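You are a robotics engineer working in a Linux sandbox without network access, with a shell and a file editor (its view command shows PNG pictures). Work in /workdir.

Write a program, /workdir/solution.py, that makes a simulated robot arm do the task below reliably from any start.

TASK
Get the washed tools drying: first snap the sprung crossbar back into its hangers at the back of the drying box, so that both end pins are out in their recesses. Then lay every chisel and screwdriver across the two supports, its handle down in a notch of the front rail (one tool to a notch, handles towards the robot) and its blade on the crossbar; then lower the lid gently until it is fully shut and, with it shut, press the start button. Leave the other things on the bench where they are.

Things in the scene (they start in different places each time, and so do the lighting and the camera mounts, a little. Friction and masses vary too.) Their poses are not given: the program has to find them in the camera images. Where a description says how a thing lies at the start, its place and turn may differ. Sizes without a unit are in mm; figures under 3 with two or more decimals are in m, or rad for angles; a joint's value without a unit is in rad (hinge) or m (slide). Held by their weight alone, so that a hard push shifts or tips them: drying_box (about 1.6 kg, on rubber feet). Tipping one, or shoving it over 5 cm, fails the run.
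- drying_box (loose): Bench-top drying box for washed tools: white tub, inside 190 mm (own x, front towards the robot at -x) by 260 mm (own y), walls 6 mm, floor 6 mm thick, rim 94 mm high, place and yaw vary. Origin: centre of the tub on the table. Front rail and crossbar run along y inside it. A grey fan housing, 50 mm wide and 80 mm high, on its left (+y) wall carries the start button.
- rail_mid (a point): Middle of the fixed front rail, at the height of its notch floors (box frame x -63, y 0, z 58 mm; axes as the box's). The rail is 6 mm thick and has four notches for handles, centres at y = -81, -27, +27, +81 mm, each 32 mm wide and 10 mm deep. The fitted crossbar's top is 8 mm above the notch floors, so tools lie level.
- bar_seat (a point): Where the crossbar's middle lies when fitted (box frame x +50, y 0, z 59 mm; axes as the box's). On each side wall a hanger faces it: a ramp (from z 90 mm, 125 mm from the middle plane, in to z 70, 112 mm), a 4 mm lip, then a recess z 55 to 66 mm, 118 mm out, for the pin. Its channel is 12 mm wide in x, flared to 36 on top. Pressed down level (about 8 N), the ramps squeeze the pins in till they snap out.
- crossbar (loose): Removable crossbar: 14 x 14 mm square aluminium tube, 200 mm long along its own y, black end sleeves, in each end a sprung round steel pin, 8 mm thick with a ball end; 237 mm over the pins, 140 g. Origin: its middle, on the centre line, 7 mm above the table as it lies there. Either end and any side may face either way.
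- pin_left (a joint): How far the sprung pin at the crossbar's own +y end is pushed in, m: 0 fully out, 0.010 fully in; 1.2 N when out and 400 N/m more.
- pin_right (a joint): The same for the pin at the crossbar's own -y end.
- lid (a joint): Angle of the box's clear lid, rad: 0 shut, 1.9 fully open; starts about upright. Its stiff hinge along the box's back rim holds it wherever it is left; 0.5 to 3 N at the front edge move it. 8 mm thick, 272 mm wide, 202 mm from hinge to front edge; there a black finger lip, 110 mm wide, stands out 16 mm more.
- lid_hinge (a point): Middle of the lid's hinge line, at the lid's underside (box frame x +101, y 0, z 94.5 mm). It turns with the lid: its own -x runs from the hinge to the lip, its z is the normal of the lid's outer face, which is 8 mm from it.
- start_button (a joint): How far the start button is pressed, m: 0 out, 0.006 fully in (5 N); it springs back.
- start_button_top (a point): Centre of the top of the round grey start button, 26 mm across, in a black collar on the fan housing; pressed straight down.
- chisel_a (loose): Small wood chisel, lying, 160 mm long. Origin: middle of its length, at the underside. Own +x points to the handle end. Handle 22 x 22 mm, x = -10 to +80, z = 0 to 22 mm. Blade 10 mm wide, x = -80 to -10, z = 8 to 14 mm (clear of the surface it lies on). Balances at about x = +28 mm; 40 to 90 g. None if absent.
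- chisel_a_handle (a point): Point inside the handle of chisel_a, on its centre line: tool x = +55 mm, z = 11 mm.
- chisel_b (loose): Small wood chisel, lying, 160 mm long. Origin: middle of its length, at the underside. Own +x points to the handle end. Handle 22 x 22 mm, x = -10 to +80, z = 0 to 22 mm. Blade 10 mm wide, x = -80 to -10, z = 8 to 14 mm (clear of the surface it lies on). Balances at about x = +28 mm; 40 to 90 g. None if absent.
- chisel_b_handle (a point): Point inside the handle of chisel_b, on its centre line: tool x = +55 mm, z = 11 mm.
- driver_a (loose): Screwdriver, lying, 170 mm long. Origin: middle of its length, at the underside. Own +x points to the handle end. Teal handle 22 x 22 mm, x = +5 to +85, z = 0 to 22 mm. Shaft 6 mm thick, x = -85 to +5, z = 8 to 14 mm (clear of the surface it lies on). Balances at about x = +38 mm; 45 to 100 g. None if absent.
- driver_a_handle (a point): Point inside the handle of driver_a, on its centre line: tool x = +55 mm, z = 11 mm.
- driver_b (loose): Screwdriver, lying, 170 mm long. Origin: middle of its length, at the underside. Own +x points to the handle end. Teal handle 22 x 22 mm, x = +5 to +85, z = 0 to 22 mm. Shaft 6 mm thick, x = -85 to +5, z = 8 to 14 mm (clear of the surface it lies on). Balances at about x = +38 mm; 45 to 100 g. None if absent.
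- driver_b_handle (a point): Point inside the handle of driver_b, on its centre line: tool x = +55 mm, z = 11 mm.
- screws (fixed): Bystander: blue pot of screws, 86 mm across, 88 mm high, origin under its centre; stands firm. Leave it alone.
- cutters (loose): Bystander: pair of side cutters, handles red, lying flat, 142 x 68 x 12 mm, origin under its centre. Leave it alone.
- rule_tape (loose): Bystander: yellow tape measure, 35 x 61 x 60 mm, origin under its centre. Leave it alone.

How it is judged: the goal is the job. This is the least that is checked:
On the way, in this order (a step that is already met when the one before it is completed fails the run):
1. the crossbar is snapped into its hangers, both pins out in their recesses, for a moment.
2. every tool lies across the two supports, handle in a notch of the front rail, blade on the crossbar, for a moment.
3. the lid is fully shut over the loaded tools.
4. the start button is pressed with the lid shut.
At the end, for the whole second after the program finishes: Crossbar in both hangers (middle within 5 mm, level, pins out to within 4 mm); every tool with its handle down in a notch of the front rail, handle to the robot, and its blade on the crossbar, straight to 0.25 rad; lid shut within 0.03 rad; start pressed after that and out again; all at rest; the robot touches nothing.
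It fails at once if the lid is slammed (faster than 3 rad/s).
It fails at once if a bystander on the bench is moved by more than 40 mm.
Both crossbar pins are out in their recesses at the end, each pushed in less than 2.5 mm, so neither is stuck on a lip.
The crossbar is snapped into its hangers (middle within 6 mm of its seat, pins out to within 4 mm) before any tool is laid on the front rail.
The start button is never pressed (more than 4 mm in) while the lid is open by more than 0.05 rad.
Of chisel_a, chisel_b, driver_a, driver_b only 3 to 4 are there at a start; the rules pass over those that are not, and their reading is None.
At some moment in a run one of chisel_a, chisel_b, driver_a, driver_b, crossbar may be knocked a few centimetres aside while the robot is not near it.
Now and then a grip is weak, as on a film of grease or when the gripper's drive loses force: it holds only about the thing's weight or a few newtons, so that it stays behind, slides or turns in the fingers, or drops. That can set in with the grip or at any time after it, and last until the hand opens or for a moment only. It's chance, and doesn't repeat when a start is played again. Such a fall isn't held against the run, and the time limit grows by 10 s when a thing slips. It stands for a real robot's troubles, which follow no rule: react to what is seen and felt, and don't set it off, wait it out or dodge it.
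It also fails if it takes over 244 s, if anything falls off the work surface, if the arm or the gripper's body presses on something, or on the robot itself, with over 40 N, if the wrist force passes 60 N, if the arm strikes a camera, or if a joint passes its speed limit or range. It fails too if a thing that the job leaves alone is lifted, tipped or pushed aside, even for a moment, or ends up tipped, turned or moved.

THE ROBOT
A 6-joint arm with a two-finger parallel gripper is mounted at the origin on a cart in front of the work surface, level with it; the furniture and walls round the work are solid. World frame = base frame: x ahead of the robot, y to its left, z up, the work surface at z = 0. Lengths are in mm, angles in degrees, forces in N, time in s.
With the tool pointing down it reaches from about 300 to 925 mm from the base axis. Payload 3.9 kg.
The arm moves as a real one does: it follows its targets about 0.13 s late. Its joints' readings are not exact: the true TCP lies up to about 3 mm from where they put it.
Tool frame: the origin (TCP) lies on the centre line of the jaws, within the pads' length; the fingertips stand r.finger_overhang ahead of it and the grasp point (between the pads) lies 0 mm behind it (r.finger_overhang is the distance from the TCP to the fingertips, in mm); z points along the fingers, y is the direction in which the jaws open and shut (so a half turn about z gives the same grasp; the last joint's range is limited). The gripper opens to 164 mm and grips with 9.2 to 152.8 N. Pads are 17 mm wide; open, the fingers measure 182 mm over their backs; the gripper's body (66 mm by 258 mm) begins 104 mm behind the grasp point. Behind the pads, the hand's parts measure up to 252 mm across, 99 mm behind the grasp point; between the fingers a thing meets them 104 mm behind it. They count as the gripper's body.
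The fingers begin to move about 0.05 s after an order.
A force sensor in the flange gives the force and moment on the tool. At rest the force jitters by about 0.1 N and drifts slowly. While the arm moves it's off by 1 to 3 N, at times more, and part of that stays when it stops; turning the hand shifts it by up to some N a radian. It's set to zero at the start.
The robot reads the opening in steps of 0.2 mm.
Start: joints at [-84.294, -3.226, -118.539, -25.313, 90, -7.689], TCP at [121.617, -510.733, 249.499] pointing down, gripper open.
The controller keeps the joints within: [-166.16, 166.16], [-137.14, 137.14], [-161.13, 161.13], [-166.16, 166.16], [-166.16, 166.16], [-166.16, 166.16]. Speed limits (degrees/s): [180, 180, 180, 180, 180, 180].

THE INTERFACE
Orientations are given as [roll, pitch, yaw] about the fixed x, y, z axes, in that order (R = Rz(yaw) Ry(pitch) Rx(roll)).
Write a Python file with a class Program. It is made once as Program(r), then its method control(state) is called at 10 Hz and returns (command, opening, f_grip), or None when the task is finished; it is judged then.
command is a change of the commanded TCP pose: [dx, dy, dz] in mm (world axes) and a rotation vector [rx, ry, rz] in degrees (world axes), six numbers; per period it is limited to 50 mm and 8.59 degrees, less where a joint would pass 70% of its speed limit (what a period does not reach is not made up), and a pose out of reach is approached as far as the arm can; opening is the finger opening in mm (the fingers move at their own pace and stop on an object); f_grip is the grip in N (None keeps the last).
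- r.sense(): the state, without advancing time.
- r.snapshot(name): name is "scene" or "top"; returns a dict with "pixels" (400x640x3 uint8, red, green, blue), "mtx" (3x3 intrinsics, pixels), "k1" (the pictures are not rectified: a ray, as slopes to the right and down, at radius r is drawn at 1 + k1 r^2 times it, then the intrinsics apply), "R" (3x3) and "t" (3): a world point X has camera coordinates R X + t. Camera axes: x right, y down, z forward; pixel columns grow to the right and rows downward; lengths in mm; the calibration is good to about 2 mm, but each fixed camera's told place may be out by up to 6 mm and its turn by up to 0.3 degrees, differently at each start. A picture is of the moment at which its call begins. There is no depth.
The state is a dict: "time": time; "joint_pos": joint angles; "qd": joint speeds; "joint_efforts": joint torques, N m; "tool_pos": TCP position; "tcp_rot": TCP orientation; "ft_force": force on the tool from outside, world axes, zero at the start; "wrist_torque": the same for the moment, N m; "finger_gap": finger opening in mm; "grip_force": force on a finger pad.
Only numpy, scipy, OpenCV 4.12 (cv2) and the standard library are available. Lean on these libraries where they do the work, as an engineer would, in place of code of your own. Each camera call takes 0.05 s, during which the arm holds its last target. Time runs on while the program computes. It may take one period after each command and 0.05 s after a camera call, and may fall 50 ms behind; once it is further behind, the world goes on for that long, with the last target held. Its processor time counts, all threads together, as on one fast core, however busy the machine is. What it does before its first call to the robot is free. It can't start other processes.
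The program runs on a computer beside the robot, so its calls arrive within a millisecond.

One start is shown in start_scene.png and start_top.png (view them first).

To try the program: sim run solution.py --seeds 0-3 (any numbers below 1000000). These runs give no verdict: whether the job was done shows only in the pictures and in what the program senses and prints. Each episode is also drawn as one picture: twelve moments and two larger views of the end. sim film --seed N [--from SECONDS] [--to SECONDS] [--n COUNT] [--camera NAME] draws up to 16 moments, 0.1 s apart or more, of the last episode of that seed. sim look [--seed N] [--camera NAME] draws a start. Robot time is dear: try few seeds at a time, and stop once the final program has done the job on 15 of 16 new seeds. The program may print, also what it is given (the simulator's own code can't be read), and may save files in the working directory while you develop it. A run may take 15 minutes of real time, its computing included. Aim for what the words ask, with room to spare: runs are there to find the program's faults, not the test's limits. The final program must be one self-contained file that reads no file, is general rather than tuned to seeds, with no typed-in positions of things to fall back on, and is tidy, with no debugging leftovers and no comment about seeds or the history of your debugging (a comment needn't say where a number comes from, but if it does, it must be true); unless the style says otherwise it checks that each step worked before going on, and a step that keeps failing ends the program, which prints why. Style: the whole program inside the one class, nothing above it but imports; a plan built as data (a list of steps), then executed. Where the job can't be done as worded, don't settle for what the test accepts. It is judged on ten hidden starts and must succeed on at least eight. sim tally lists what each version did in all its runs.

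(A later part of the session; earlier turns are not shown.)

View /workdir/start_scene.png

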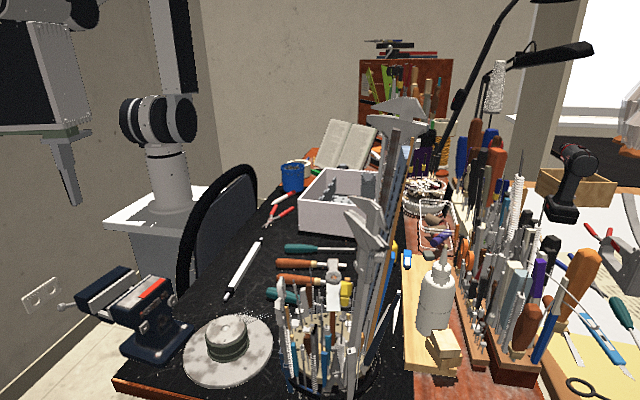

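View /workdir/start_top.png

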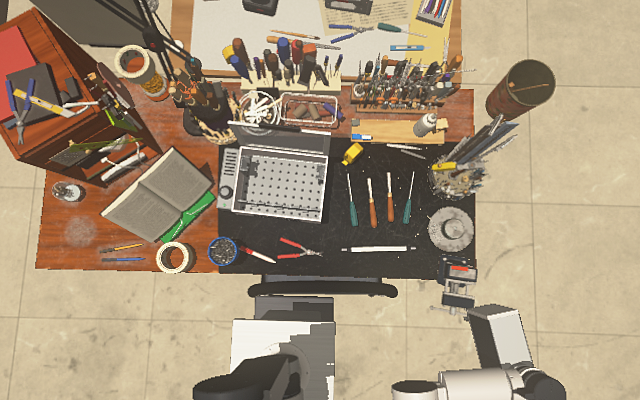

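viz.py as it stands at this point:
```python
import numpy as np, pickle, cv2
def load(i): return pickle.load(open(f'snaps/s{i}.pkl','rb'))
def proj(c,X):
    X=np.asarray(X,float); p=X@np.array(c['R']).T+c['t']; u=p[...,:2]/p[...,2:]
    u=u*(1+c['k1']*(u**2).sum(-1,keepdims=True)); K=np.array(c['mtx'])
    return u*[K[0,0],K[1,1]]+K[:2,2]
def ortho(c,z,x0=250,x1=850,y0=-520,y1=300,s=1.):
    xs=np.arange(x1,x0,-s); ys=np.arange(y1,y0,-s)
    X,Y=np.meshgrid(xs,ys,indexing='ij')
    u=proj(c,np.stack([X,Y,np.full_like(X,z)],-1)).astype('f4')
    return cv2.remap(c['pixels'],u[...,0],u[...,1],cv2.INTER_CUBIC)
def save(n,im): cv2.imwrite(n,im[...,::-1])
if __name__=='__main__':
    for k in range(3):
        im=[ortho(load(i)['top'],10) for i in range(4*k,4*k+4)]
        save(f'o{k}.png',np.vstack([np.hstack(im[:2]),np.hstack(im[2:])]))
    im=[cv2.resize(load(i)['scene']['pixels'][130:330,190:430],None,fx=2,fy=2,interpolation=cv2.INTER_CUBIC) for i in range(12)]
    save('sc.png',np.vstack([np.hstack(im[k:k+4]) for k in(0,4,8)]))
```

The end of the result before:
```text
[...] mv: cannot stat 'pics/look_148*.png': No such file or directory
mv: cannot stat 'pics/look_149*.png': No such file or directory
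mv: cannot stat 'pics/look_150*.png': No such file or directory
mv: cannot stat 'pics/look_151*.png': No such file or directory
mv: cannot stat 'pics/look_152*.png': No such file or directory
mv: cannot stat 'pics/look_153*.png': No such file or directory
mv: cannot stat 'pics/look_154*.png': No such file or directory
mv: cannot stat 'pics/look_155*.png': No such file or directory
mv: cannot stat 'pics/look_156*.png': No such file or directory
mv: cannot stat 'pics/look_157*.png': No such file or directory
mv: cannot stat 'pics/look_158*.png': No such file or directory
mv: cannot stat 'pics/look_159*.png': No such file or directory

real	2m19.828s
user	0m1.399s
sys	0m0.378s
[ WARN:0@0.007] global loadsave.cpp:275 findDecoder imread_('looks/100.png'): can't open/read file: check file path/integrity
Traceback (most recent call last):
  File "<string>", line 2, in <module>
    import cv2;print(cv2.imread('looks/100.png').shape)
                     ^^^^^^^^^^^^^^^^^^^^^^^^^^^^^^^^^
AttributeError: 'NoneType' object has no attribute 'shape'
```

```bash
cd /workdir; ls pics | head -5; ls pics | wc -l; sim look --seed 100 --camera top
```

```text
look_1.png
look_10.png
look_11.png
look_12.png
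look_13.png
61
picture: /workdir/pics/look_63.png
```

```bash
cd /workdir; ls pics/look_2.png; cmp pics/look_3.png pics/look_63.png; cat > mk.py <<'E'
from viz import *
ref=load(0)['top']; sift=cv2.SIFT_create(contrastThreshold=.02)
k0,d0=sift.detectAndCompute(ref['pixels'],None)
K=np.array(ref['mtx']); D=np.array([ref['k1'],0,0,0])
def back(u,z):
    e=cv2.undistortPoints(u.reshape(-1,1,2),K,D)[:,0]; R=np.array(ref['R']); v=np.c_[e,np.ones(len(e))]@R; o=-R.T@ref['t']
    return o+v*((z-o[2])/v[:,2:])
ims=[]
for n in range(3,63):
    im=cv2.imread(f'pics/look_{n}.png')[...,::-1].copy()
    k,d=sift.detectAndCompute(im,None)
    m=[a for a,b in cv2.BFMatcher().knnMatch(d0,d,2) if a.distance<.8*b.distance]
    X=back(np.array([k0[a.queryIdx].pt for a in m]),15); u=np.array([k[a.trainIdx].pt for a in m])
    s=(X[:,0]>270)&(X[:,0]<1000)&(X[:,1]>-600)&(X[:,1]<800)
    ok,rv,tv,inl=cv2.solvePnPRansac(X[s],u[s],K,D,cv2.Rodrigues(np.array(ref['R']))[0],np.array(ref['t']).reshape(3,1).copy(),True,reprojectionError=1.5)
    c=dict(ref,pixels=im,R=cv2.Rodrigues(rv)[0],t=tv[:,0]); pickle.dump({'top':c},open(f'snaps/s{97+n}.pkl','wb'))
    o=ortho(c,10,260,780,-520,240,2.); cv2.putText(o,str(97+n),(5,20),0,.7,(255,255,0),2); ims.append(o)
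for k in range(2): save(f'o{k}.png',np.vstack([np.hstack(ims[30*k+j:30*k+j+5]) for j in range(0,30,5)]))
E
python3 mk.py
```

View /workdir/o0.png

View /workdir/o1.png

```text
ls: cannot access 'pics/look_2.png': No such file or directory
```

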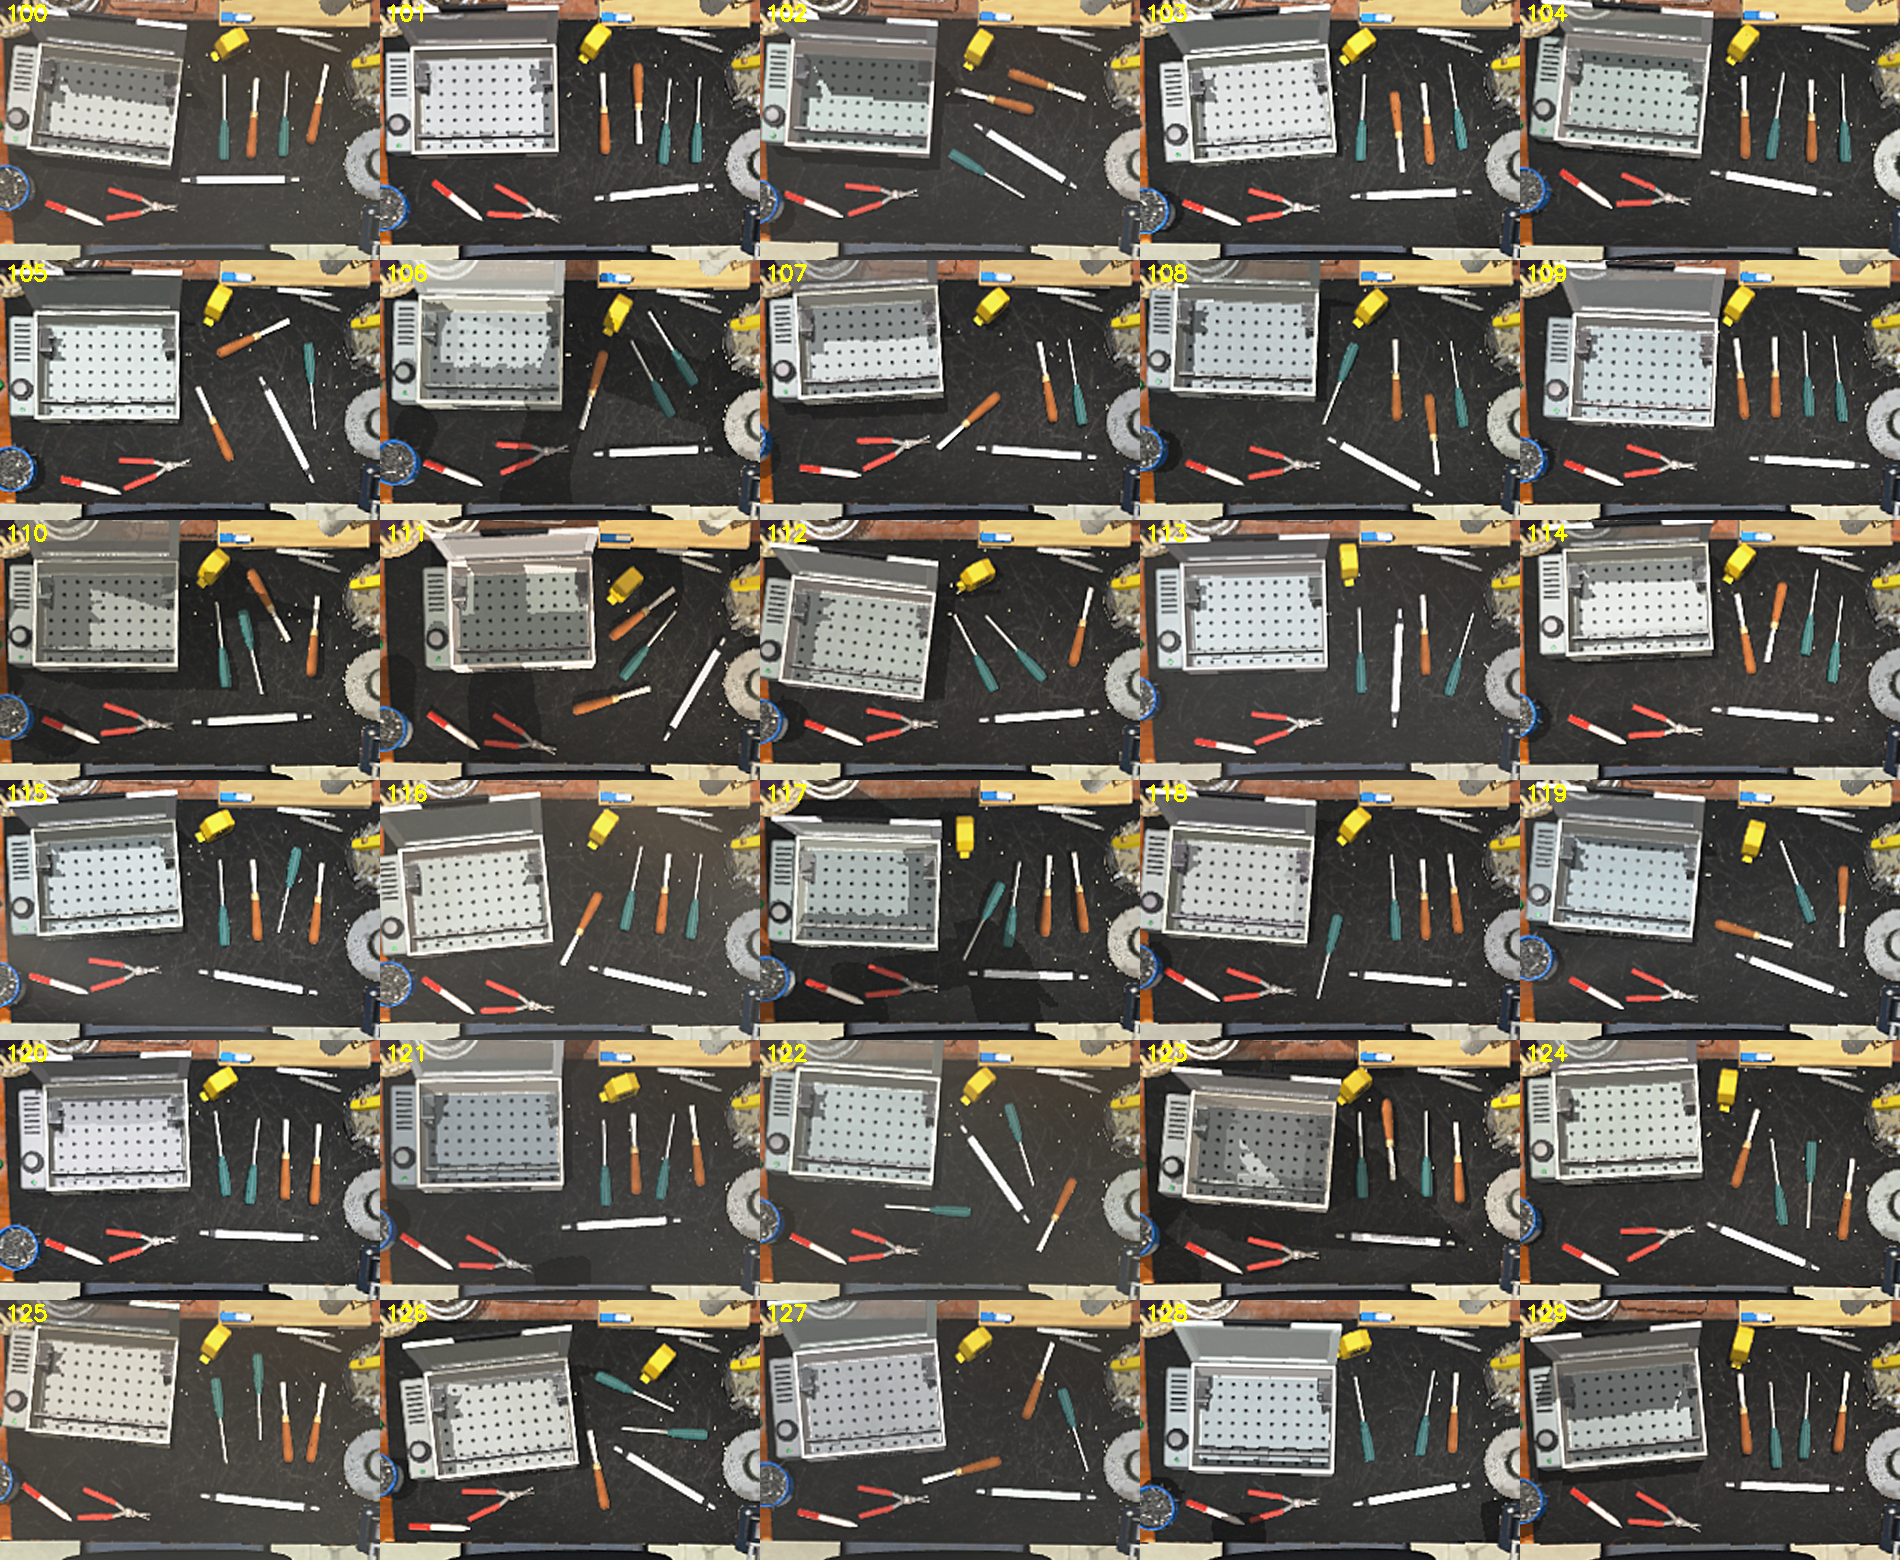

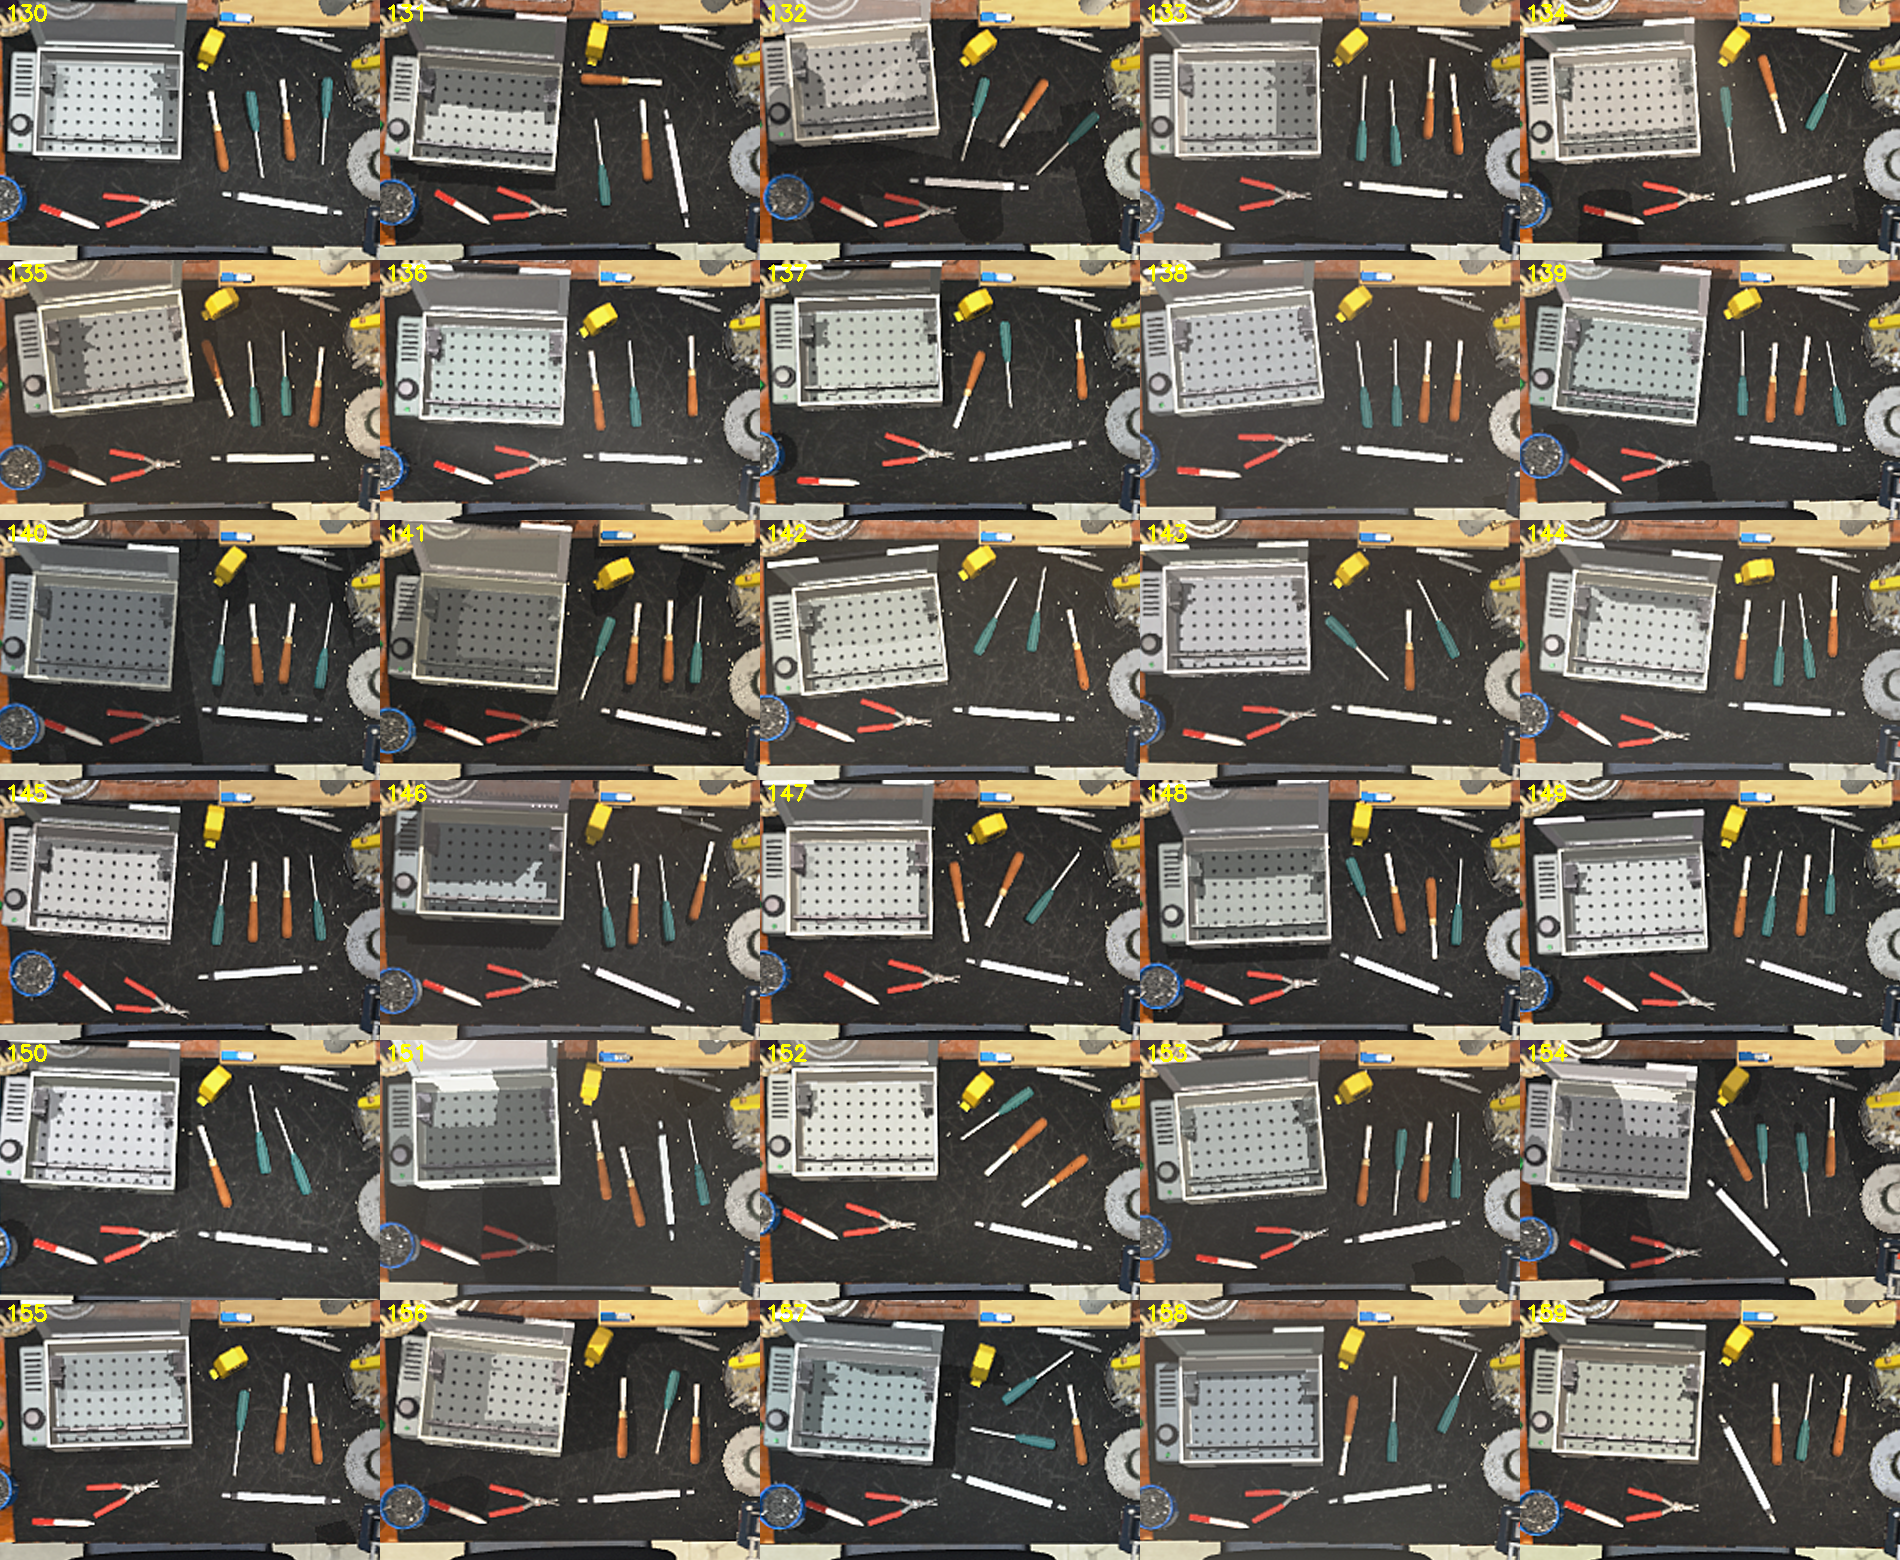

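```bash
cd /workdir; (echo "import numpy as np, cv2, pickle"; sed -n '/^def proj/,/^def ortho/p' viz.py | head -n -1; sed -n '/^from scipy/,/^def boxview/p' p1.py | head -n -1; cat <<'E'
from scipy.spatial.transform import Rotation as Ro
def RR(q): return Ro.from_euler('ZYX',[q[3],q[4],q[5]+180],degrees=True)
class Program:
    def __init__(s,r):
        s.r=r; s.log=[]; s.pics={}; s.tag=''; st=r.sense(); s.q=np.r_[st['tool_pos'],st['tcp_rot'][2],0,0]; s.o=164; s.g=s.run()
    def control(s,st):
        s.st=st; s.log.append(dict(st,q=s.q.copy(),tag=s.tag))
        try: return next(s.g)
        except StopIteration:
            pickle.dump((s.log,s.pics),open('ex.pkl','wb'))
    def step(s,q):
        d=np.r_[q[:3]-s.q[:3],(RR(q)*RR(s.q).inv()).as_rotvec(degrees=True)]; s.q=np.array(q); return d,s.o,20
    def move(s,q,v=350):
        q=np.array(q,float); a=s.q.copy(); n=int(max(np.linalg.norm((q-a)[:3])/v,np.linalg.norm((q-a)[3:])/70,.2)*15.7)+1
        for i in range(1,n+1): yield s.step(a+(q-a)*(1-np.cos(np.pi*i/n))/2)
        for i in range(5): yield s.step(q)
    def touch(s,d,v,dist,th=3):
        f0=s.st['ft_force'].copy(); d=np.array(d,float)
        for i in range(int(dist/v*10)):
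            yield s.step(s.q+np.r_[d,0,0,0]*v/10)
            if -(s.st['ft_force']-f0)@d>th: break
        for i in range(5): yield s.step(s.q)
        yield from s.move(s.q-np.r_[d,0,0,0]*8)
    def pic(s,n): s.pics[n]={c:s.r.snapshot(c) for c in('top','scene')}; s.pics[n]['st']=s.st
    def run(s):
        _,b=box(s.r.snapshot('top')); s.pics['box']=b; a=np.degrees(b[2]); print(b)
        B=lambda x,y,z,yaw=0,p=0,r=0: np.r_[rot(b[2])@[x,y]+b[:2],z,a+yaw,p,r]
        ex=np.r_[rot(b[2])[:,0],0]; ey=np.r_[rot(b[2])[:,1],0]
        s.o=0
        yield from s.move([260,-330,280,0,0,0]); s.pic('park')
        yield from s.move([430,-330,200,90,0,0]); s.pic('side')
        yield from s.move([430,-330,200,0,0,0]); s.pic('front')
        yield from s.move(B(-20,-110,200))
        yield from s.move(B(-20,-105,90)); s.tag='y-'
        yield from s.touch(-ey,8,35); s.tag=''
        yield from s.move(B(-20,105,90)); s.tag='y+'
        yield from s.touch(ey,8,35); s.tag=''
        yield from s.move(B(-72,0,92)); s.tag='x-'
        yield from s.touch(-ex,8,35); s.tag=''
        yield from s.move(B(-20,0,92))
        yield from s.move(B(-20,0,26)); s.tag='z'
        yield from s.touch([0,0,-1],8,20); s.tag=''
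        yield from s.move(B(-20,0,275)); s.tag='lid'
        yield from s.move(B(101+181*np.tan(.3)-9,0,275),80); s.tag=''
        yield from s.move(B(-20,0,275))
        s.o=14
        yield from s.move(B(-20,0,200,-90,0,0))
        yield from s.move(B(-20,0,200,-90,0,-25)); s.pic('lean')
        yield from s.move(B(-20,0,200,-90,0,0))
        yield from s.move([260,-330,280,0,0,0]); s.pic('park2')
E
) > ex.py; sim run ex.py --seeds 3; python3 -c "
import pickle,numpy as np
from viz import *
np.set_printoptions(precision=2,suppress=True,linewidth=200)
L,P=pickle.load(open('ex.pkl','rb'))
for i,l in enumerate(L):
  if l['tag'] in('y-','x-','z','y+') and np.abs(l['ft_force']-L[i-3]['ft_force']).max()>.5 or i<45 and i%2==0 or l['tag']=='lid' and i%2==0 or i%15==0: print('%.1f'%l['time'],l['tag'],l['q'][:4],l['tool_pos']-l['q'][:3],l['ft_force'],l['joint_pos'][[0,5]],l['finger_gap'])
im=[np.hstack([P[n]['top']['pixels'],P[n]['scene']['pixels']]) for n in('park','side','front','lean','park2')]
save('z.png',np.vstack(im))
print(P['lean']['st'])
"
```

View /workdir/z.png

```text
seed 3: ran (43.35 s)
  peaks (forces smoothed over 0.04 s; joint_speed as a share of its limit): {'wrist_N': 37.99, 'joint_speed': 0.63}
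  printed:
    [5.56698555e+02 2.74569226e+00 2.38932622e-02]
seed 3 drawn, picture: /workdir/pics/film_13_3.png
1 run
0.0  [ 121.6  -510.31  248.88  -76.6 ] [0. 0. 0.] [0. 0. 0.] [-84.29  -7.69] 164.052
0.2  [ 125.77 -504.87  249.82  -74.29] [-3.23 -4.64 -0.17] [-1.12 -0.45 -0.38] [-84.18  -8.21] 147.994
0.5  [ 137.79 -489.22  252.52  -67.64] [ -7.71 -10.47  -1.16] [-1.28 -1.02 -0.76] [-83.23 -11.38] 118.48199999999999
0.7  [ 156.2  -465.23  256.66  -57.45] [-11.42 -15.57  -1.82] [-0.82 -0.7  -0.43] [-81.28 -17.5 ] 88.53599999999999
0.8  [ 178.78 -435.81  261.74  -44.95] [-13.78 -18.81  -2.37] [-1.16  0.83 -1.2 ] [-78.4  -25.73] 58.806999999999995
1.1  [ 202.82 -404.5   267.14  -31.65] [-14.5  -19.9   -2.48] [-1.32  0.48 -1.63] [-74.77 -34.95] 29.078
1.2  [ 225.4  -375.08  272.22  -19.15] [-13.48 -18.64  -2.21] [-1.91 -0.1  -0.3 ] [-70.75 -43.96] 2.387
1.4  [ 243.81 -351.09  276.36   -8.96] [-10.9  -15.16  -1.65] [-1.   -0.09 -0.14] [-66.86 -51.72] 0.434
1.6  [ 250.73 -342.08  277.92   -5.13] [ -9.11 -12.71  -1.26] [-1.49 -0.59 -0.56] [-65.16 -54.87] 0.434
1.6  [ 255.83 -335.44  279.06   -2.31] [-7.   -9.91 -0.78] [-2.38  0.32 -0.25] [-63.72 -57.44] 0.434
1.9  [ 260. -330.  280.    0.] [-2.24 -3.53  0.28] [-1.81 -0.27 -0.26] [-61.89 -60.6 ] 0.434
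2.0  [ 260. -330.  280.    0.] [-0.14 -0.68  0.6 ] [-2.04 -0.37 -0.66] [-61.45 -61.36] 0.434
2.2  [ 260. -330.  280.    0.] [-0.06 -0.49  0.58] [-2.41 -0.46 -1.09] [-61.43 -61.41] 0.434
2.5  [ 260.95 -330.    279.55    0.5 ] [-0.84 -0.36  1.05] [-2.46 -0.69 -0.61] [-61.4  -61.48] 0.434
2.8  [ 268.42 -330.    276.04    4.46] [-4.89 -0.27  3.17] [-2.78 -0.18 -0.39] [-60.98 -62.91] 0.434
3.0  [ 282.69 -330.    269.32   12.01] [-8.99 -0.37  4.99] [-3.24 -0.11 -0.68] [-59.78 -67.1 ] 0.434
3.1  [ 302.5 -330.   260.    22.5] [-12.37  -0.33   6.45] [-3.37 -0.12  0.03] [-57.9  -73.92] 0.434
3.4  [ 326.09 -330.    248.9    34.99] [-15.18   0.4    6.34] [-3.16 -0.86 -0.86] [-55.59 -82.9 ] 0.434
3.5  [ 351.35 -330.    237.01   48.36] [-16.2    0.39   6.83] [-3.99  0.27  0.08] [-53.12 -93.28] 0.434
3.8  [ 376.05 -330.    225.39   61.44] [-15.85   0.42   6.62] [-3.37 -0.87 -0.32] [ -50.73 -104.19] 0.434
4.0  [ 398.   -330.    215.06   73.06] [-14.12   0.43   5.8 ] [-2.74 -1.16 -0.23] [ -48.63 -114.62] 0.434
4.2  [ 415.23 -330.    206.95   82.18] [-11.25   0.5    4.32] [-2.4  -2.21 -1.  ] [ -46.94 -123.62] 0.434
4.3  [ 426.22 -330.    201.78   88.  ] [-7.4   0.55  2.44] [-3.   -2.68 -0.81] [ -45.76 -130.31] 0.434
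4.5  [ 430. -330.  200.   90.] [-2.84  0.48  0.48] [-2.53 -2.06 -0.51] [ -45.13 -134.02] 0.434
4.7  [ 430. -330.  200.   90.] [-1.05  0.15  0.18] [-2.78 -1.74 -0.38] [ -45.02 -134.71] 0.434
6.2  [ 430.   -330.    200.     41.64] [ 0.01 -0.44  0.61] [-3.31 -1.09 -0.13] [-44.98 -94.85] 0.434
7.8  [ 430. -330.  200.    0.] [ 0.04 -0.43  0.66] [-2.47 -0.12 -0.69] [-44.98 -44.98] 0.434
9.3  [ 539.33 -107.7   200.      1.37] [-0.15 -0.62  0.59] [-2.94 -0.32 -0.41] [-18.7  -20.05] 0.434
10.8 y- [ 539.27 -105.1    90.      1.37] [-0.07  1.23  0.53] [-2.02  0.05 -0.3 ] [-18.25 -19.65] 0.434
11.3 y- [ 539.37 -109.1    90.      1.37] [-0.05  0.57  0.59] [-2.25  0.45 -0.82] [-18.71 -20.07] 0.434
11.4 y- [ 539.38 -109.9    90.      1.37] [-0.05  0.57  0.59] [-2.47  0.72 -0.74] [-18.79 -20.16] 0.434
11.8 y- [ 539.44 -112.3    90.      1.37] [0.02 0.51 0.64] [-2.39  0.1  -0.96] [-19.03 -20.39] 0.434
11.9 y- [ 539.48 -113.9    90.      1.37] [-0.01  0.65  0.6 ] [-1.89  2.7  -0.69] [-19.18 -20.55] 0.434
12.1 y- [ 539.5  -114.7    90.      1.37] [0.07 1.32 0.56] [-4.82  6.19  2.96] [-19.24 -20.63] 0.434
12.2 y- [ 539.5  -114.7    90.      1.37] [0.09 1.27 0.5 ] [-6.95  8.71  5.96] [-19.28 -20.69] 0.434
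12.2 y- [ 539.5  -114.7    90.      1.37] [0.07 1.28 0.49] [-7.04  9.1   6.2 ] [-19.29 -20.71] 0.434
12.3 y- [ 539.5  -114.7    90.      1.37] [0.08 1.28 0.47] [-7.15  9.36  6.33] [-19.29 -20.72] 0.434
12.4 y- [ 539.5  -114.7    90.      1.37] [0.07 1.29 0.47] [-7.36  9.02  6.46] [-19.29 -20.72] 0.434
12.8 y- [ 539.4  -110.7    90.      1.37] [ 0.21 -2.6   0.5 ] [-4.62  3.13  2.63] [-19.26 -20.68] 0.434
12.8 y- [ 539.34 -107.87   90.      1.37] [ 0.32 -4.58  0.47] [-2.   -0.43 -0.62] [-19.09 -20.44] 0.434
12.9 y- [ 539.31 -106.7    90.      1.37] [ 0.36 -3.31  0.44] [-1.52  0.07 -1.11] [-18.84 -20.18] 0.434
13.1 y- [ 539.31 -106.7    90.      1.37] [ 0.14 -1.57  0.41] [-2.05  0.13 -0.76] [-18.68 -20.03] 0.434
13.2 y- [ 539.31 -106.7    90.      1.37] [ 0.02 -0.67  0.52] [-1.98 -0.39 -0.6 ] [-18.59 -19.95] 0.434
13.3 y- [ 539.31 -106.7    90.      1.37] [ 0.02 -0.54  0.56] [-2.07 -0.47 -0.39] [-18.58 -19.95] 0.434
13.8  [537.54 -32.79  90.     1.37] [  1.15 -33.7    0.64] [-2.32 -2.99 -1.  ] [-14.47 -15.8 ] 0.434
15.1 y+ [534.18 108.04  90.     1.37] [ 0.05 -1.3   0.64] [-2.89 -1.04 -0.79] [3.9  2.55] 0.434
15.2 y+ [534.16 108.84  90.     1.37] [ 0.07 -1.49  0.63] [-2.19 -0.45 -0.33] [3.96 2.61] 0.434
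15.2 y+ [534.14 109.64  90.     1.37] [ 0.05 -1.47  0.6 ] [-2.38 -0.3  -0.17] [4.05 2.68] 0.434
15.3 y+ [534.12 110.44  90.     1.37] [ 0.04 -1.46  0.63] [-2.18 -0.48 -0.6 ] [4.14 2.77] 0.434
15.6 y+ [534.08 112.04  90.     1.37] [ 0.05 -1.47  0.62] [-1.9  -0.61 -0.93] [4.3  2.94] 0.434
15.7 y+ [534.06 112.84  90.     1.37] [ 0.04 -1.41  0.62] [-1.55 -0.28 -0.19] [4.39 3.02] 0.434
15.8 y+ [534.04 113.64  90.     1.37] [ 0.06 -1.46  0.62] [-1.33 -0.53 -0.4 ] [4.47 3.11] 0.434
15.8 y+ [534.02 114.44  90.     1.37] [ 0.05 -1.44  0.62] [-1.76 -0.55 -0.31] [4.56 3.19] 0.434
16.1 y+ [533.99 116.04  90.     1.37] [ 0.02 -1.43  0.61] [-1.93 -0.8  -0.77] [4.73 3.36] 0.434
16.6 y+ [533.89 120.03  90.     1.37] [ 0.05 -1.4   0.63] [-2.24 -0.59 -0.59] [5.15 3.78] 0.434
16.6 y+ [533.87 120.83  90.     1.37] [ 0.04 -1.4   0.64] [-2.53 -0.43 -0.44] [5.23 3.87] 0.434
16.8 y+ [533.85 121.63  90.     1.37] [ 0.03 -1.39  0.63] [-2.41 -0.77 -0.68] [5.32 3.95] 0.434
16.9 y+ [533.83 122.43  90.     1.37] [ 0.02 -1.38  0.6 ] [-2.49 -0.59 -0.95] [5.41 4.04] 0.434
17.1 y+ [533.79 124.03  90.     1.37] [ 0.02 -1.4   0.61] [-2.33 -0.05 -0.35] [5.57 4.2 ] 0.434
17.1 y+ [533.78 124.83  90.     1.37] [ 0.04 -1.4   0.62] [-1.79 -0.35 -0.3 ] [5.65 4.29] 0.434
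17.2 y+ [533.76 125.63  90.     1.37] [ 0.07 -1.39  0.64] [-1.95 -0.13 -0.4 ] [5.74 4.37] 0.434
17.6 y+ [533.68 128.83  90.     1.37] [ 0.04 -1.43  0.62] [-1.69 -2.21 -0.53] [6.07 4.71] 0.434
17.8 y+ [533.66 129.63  90.     1.37] [ 0.09 -2.12  0.59] [-2.83 -5.9   0.93] [6.13 4.79] 0.434
17.9 y+ [533.66 129.63  90.     1.37] [ 0.13 -2.04  0.61] [-3.66 -7.49  2.25] [6.19 4.86] 0.434
17.9 y+ [533.66 129.63  90.     1.37] [ 0.1  -2.04  0.55] [-4.08 -7.96  2.24] [6.2  4.89] 0.434
18.1 y+ [533.66 129.63  90.     1.37] [ 0.09 -2.06  0.55] [-4.14 -8.16  2.2 ] [6.2  4.89] 0.434
18.1 y+ [533.66 129.63  90.     1.37] [ 0.11 -2.02  0.58] [-4.04 -8.19  2.58] [6.2  4.89] 0.434
18.4 y+ [533.69 128.46  90.     1.37] [ 0.07 -0.92  0.57] [-4.08 -8.    2.55] [6.2  4.89] 0.434
18.4 y+ [533.76 125.63  90.     1.37] [0.05 1.82 0.52] [-4.74 -3.27  1.23] [6.16 4.84] 0.434
18.6 y+ [533.82 122.81  90.     1.37] [0.27 3.87 0.54] [-1.41  0.45 -0.75] [5.97 4.58] 0.434
18.6 y+ [533.85 121.63  90.     1.37] [0.14 2.51 0.34] [-1.83  0.16 -0.78] [5.7 4.3] 0.434
18.8 y+ [533.85 121.63  90.     1.37] [0.11 0.84 0.44] [-2.15 -0.01 -0.73] [5.53 4.14] 0.434
18.9 y+ [533.85 121.63  90.     1.37] [0.06 0.16 0.49] [-1.99  0.26 -0.7 ] [5.46 4.09] 0.434
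19.9  [484.72   1.03  92.     1.37] [1.79 3.37 0.59] [-2.25 -2.09 -0.49] [-7.75 -9.06] 0.434
20.4 x- [483.92   1.01  92.     1.37] [ 0.73 -0.32  0.64] [-2.53  0.78 -0.43] [-8.25 -9.63] 0.434
20.6 x- [481.52   0.95  92.     1.37] [ 0.98 -0.37  0.62] [-1.84  0.12 -0.48] [-8.3  -9.67] 0.434
21.1 x- [478.32   0.87  92.     1.37] [ 0.94 -0.42  0.61] [-1.56 -0.12 -0.61] [-8.37 -9.74] 0.434
21.2 x- [476.72   0.83  92.     1.37] [ 0.97 -0.4   0.6 ] [-1.8  -0.41 -0.3 ] [-8.4  -9.77] 0.434
21.4 x- [475.92   0.82  92.     1.37] [ 1.   -0.4   0.64] [-1.85 -0.18 -0.43] [-8.42 -9.79] 0.434
21.9 x- [471.92   0.72  92.     1.37] [ 0.98 -0.42  0.63] [-1.22  0.09 -0.  ] [-8.5  -9.87] 0.434
21.9 x- [471.12   0.7   92.     1.37] [ 1.   -0.42  0.64] [-1.76 -0.15 -0.08] [-8.52 -9.89] 0.434
22.1 x- [470.32   0.68  92.     1.37] [ 1.24 -0.38  0.78] [ 3.38  0.01 -5.18] [-8.54 -9.9 ] 0.434
22.1 x- [470.32   0.68  92.     1.37] [ 0.62 -0.33  0.79] [ 3.25 -0.27 -4.79] [-8.55 -9.92] 0.434
22.2 x- [470.32   0.68  92.     1.37] [ 0.33 -0.33  0.76] [ 3.37  0.15 -4.74] [-8.55 -9.92] 0.434
22.4 x- [470.32   0.68  92.     1.37] [ 0.29 -0.35  0.78] [ 3.41 -0.03 -4.13] [-8.56 -9.92] 0.434
22.4 x- [470.32   0.68  92.     1.37] [ 0.29 -0.35  0.78] [ 3.21 -0.14 -4.16] [-8.56 -9.92] 0.434
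22.8 x- [474.32   0.78  92.     1.37] [-3.37 -0.52  0.65] [-1.97  0.37 -0.31] [-8.56 -9.92] 0.434
22.9 x- [477.15   0.84  92.     1.37] [-3.85 -0.83  0.67] [-1.89  0.14 -0.51] [-8.55 -9.92] 0.434
22.9 x- [478.32   0.87  92.     1.37] [-2.3  -0.82  0.71] [-1.56 -0.13  0.24] [-8.49 -9.84] 0.434
23.1 x- [478.32   0.87  92.     1.37] [-0.69 -0.68  0.68] [-1.68 -0.37 -0.5 ] [-8.45 -9.8 ] 0.434
23.2 x- [478.32   0.87  92.     1.37] [-0.12 -0.4   0.55] [-2.14  0.16 -0.56] [-8.4  -9.77] 0.434
24.4  [536.7    2.27  92.     1.37] [-0.04 -0.41  0.67] [-2.31  0.24 -0.45] [-7.32 -8.69] 0.434
25.9 z [536.7    2.27  21.2    1.37] [ 0.04 -0.41  1.62] [-1.74 -0.42  0.15] [-7.32 -8.69] 0.434
26.1 z [536.7    2.27  18.8    1.37] [ 0.01 -0.37  1.59] [-1.61  0.6  -0.24] [-7.31 -8.69] 0.434
26.4 z [536.7    2.27  17.2    1.37] [ 0.06 -0.4   1.69] [-10.47   1.21  12.86] [-7.32 -8.69] 0.434
26.4 z [536.7    2.27  17.2    1.37] [ 0.13 -0.41  1.57] [-21.35   2.26  30.09] [-7.32 -8.69] 0.434
26.6 z [536.7    2.27  17.2    1.37] [ 0.15 -0.37  1.55] [-22.65   2.24  31.69] [-7.31 -8.69] 0.434
26.6 z [536.7    2.27  17.2    1.37] [ 0.14 -0.42  1.55] [-22.94   2.09  31.57] [-7.32 -8.69] 0.434
26.8 z [536.7    2.27  17.2    1.37] [ 0.15 -0.41  1.55] [-22.43   2.5   31.89] [-7.31 -8.69] 0.434
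27.1 z [536.7    2.27  21.2    1.37] [-0.18 -0.38 -2.16] [-0.93 -0.19  0.61] [-7.32 -8.69] 0.434
27.1 z [536.7    2.27  24.03   1.37] [-1.24 -0.23 -3.87] [-2.13 -0.41 -1.14] [-7.32 -8.69] 0.434
27.2 z [536.7    2.27  25.2    1.37] [-0.84 -0.29 -2.28] [-2.11  0.23 -0.97] [-7.32 -8.69] 0.434
27.4 z [536.7    2.27  25.2    1.37] [-0.44 -0.31 -0.43] [-2.25 -0.07 -0.31] [-7.31 -8.69] 0.434
27.4 z [536.7    2.27  25.2    1.37] [-0.24 -0.38  0.23] [-2.64 -0.03 -1.11] [-7.32 -8.69] 0.434
27.6 z [536.7    2.27  25.2    1.37] [-0.17 -0.35  0.39] [-2.69  0.1  -1.31] [-7.32 -8.69] 0.434
27.6 z [536.7    2.27  25.2    1.37] [-0.11 -0.38  0.51] [-2.62 -0.52 -1.27] [-7.32 -8.69] 0.434
28.9  [536.7    2.27 270.74   1.37] [  0.72  -0.49 -17.61] [-2.38 -0.66  0.9 ] [-7.32 -8.69] 0.434
29.6 lid [537.08   2.28 275.     1.37] [-0.38 -0.43  0.49] [-1.97 -0.04 -1.07] [-7.32 -8.69] 0.434
29.8 lid [540.11   2.35 275.     1.37] [-2.   -0.66  1.18] [-1.78  0.19 -0.47] [-7.32 -8.67] 0.434
29.9 lid [546.04   2.49 275.     1.37] [-3.94 -0.92  0.68] [-2.18 -0.13 -0.29] [-7.27 -8.6 ] 0.434
30.1 lid [554.67   2.7  275.     1.37] [-5.46 -0.77  0.58] [-3.03 -0.19 -0.53] [-7.14 -8.49] 0.434
30.4 lid [565.69   2.96 275.     1.37] [-6.79 -0.66  0.56] [-2.7  -0.37 -0.37] [-6.98 -8.34] 0.434
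30.6 lid [578.69   3.27 275.     1.37] [-7.81 -0.67  0.73] [-2.23 -0.65 -0.78] [-6.8  -8.17] 0.434
30.8 lid [593.21   3.62 275.     1.37] [-8.53 -0.7   0.89] [-2.44 -0.18 -0.37] [-6.61 -7.98] 0.434
30.9 lid [608.72   3.99 275.     1.37] [-9.28 -0.7   0.71] [-2.45  0.22 -0.25] [-6.41 -7.78] 0.434
31.1 lid [624.67   4.37 275.     1.37] [-9.59 -0.69  0.65] [-2.19 -0.28 -0.33] [-6.21 -7.58] 0.434
31.4 lid [640.47   4.75 275.     1.37] [-9.49 -0.66  0.67] [-2.74 -0.26 -0.88] [-6.02 -7.39] 0.434
31.6 lid [655.56   5.11 275.     1.37] [-9.07 -0.68  0.62] [-2.21  0.36 -0.59] [-5.84 -7.21] 0.434
31.8 lid [669.38   5.44 275.     1.37] [-8.3  -0.63  0.62] [-2.02 -0.68 -0.65] [-5.68 -7.05] 0.434
31.9 lid [675.66   5.59 275.     1.37] [-7.78 -0.63  0.64] [-2.14 -0.14 -0.95] [-5.61 -6.98] 0.434
31.9 lid [681.45   5.73 275.     1.37] [-7.5  -0.62  0.31] [-4.   -0.4  -1.71] [-5.55 -6.91] 0.434
32.1 lid [691.32   5.96 275.     1.37] [-6.11 -0.61  0.27] [-4.65 -0.07 -1.87] [-5.43 -6.79] 0.434
32.4 lid [698.63   6.14 275.     1.37] [-4.37 -0.53  0.59] [-4.62 -0.45 -1.64] [-5.34 -6.71] 0.434
32.5 lid [703.13   6.25 275.     1.37] [-2.61 -0.5   0.63] [-4.56 -0.45 -1.94] [-5.28 -6.65] 0.434
32.8 lid [704.65   6.28 275.     1.37] [-0.78 -0.49  0.65] [-4.24  0.21 -0.91] [-5.25 -6.62] 0.434
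33.0 lid [704.65   6.28 275.     1.37] [-0.05 -0.43  0.62] [-4.   -0.25 -1.08] [-5.24 -6.61] 0.434
33.1 lid [704.65   6.28 275.     1.37] [ 0.   -0.41  0.69] [-4.13 -0.34 -1.37] [-5.24 -6.61] 0.434
33.4  [698.25   6.13 275.     1.37] [ 5.88 -0.25  0.68] [-1.03 -0.84 -0.15] [-5.25 -6.61] 0.434
34.9  [536.7    2.27 271.29  -3.09] [ 0.09 -0.38  3.34] [-1.9  -0.13 -0.1 ] [-7.32 -6.78] 13.888
36.4  [536.7    2.27 203.71 -84.17] [ 0.1  -0.36  5.05] [-0.09  0.01  0.15] [-7.32 72.28] 14.104999999999999
37.9  [536.7    2.27 200.   -88.63] [-0.27 -1.24 -0.68] [ 1.09 -0.86 -1.29] [-5.83 83.51] 14.104999999999999
39.5  [536.7    2.27 200.   -88.63] [ 0.15 -0.36  0.62] [ 0.58 -0.29 -0.12] [-7.3  81.32] 14.104999999999999
41.0  [ 300.52 -281.34  268.28  -12.98] [21.47 25.02 -6.33] [-0.63 -0.19 -0.13] [-48.35 -28.53] 14.104999999999999
{'time': 38.25, 'joint_pos': array([ -5.7 ,  16.45, -93.  ,   5.38,  87.03,  83.61]), 'qd': array([ 0.16,  0.05,  0.16,  0.06,  0.  , -0.04]), 'joint_efforts': array([  2.99, -38.98,  32.27,  -5.04,  -0.44,   0.2 ]), 'tool_pos': array([536.56,   1.73, 200.58]), 'tcp_rot': array([155.01,  -0.  , -88.65]), 'ft_force': array([-1.18, -1.15, -0.29]), 'wrist_torque': array([-0.  , -0.91, -0.05]), 'grip_force': 0.0, 'finger_gap': 14.104999999999999}
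```

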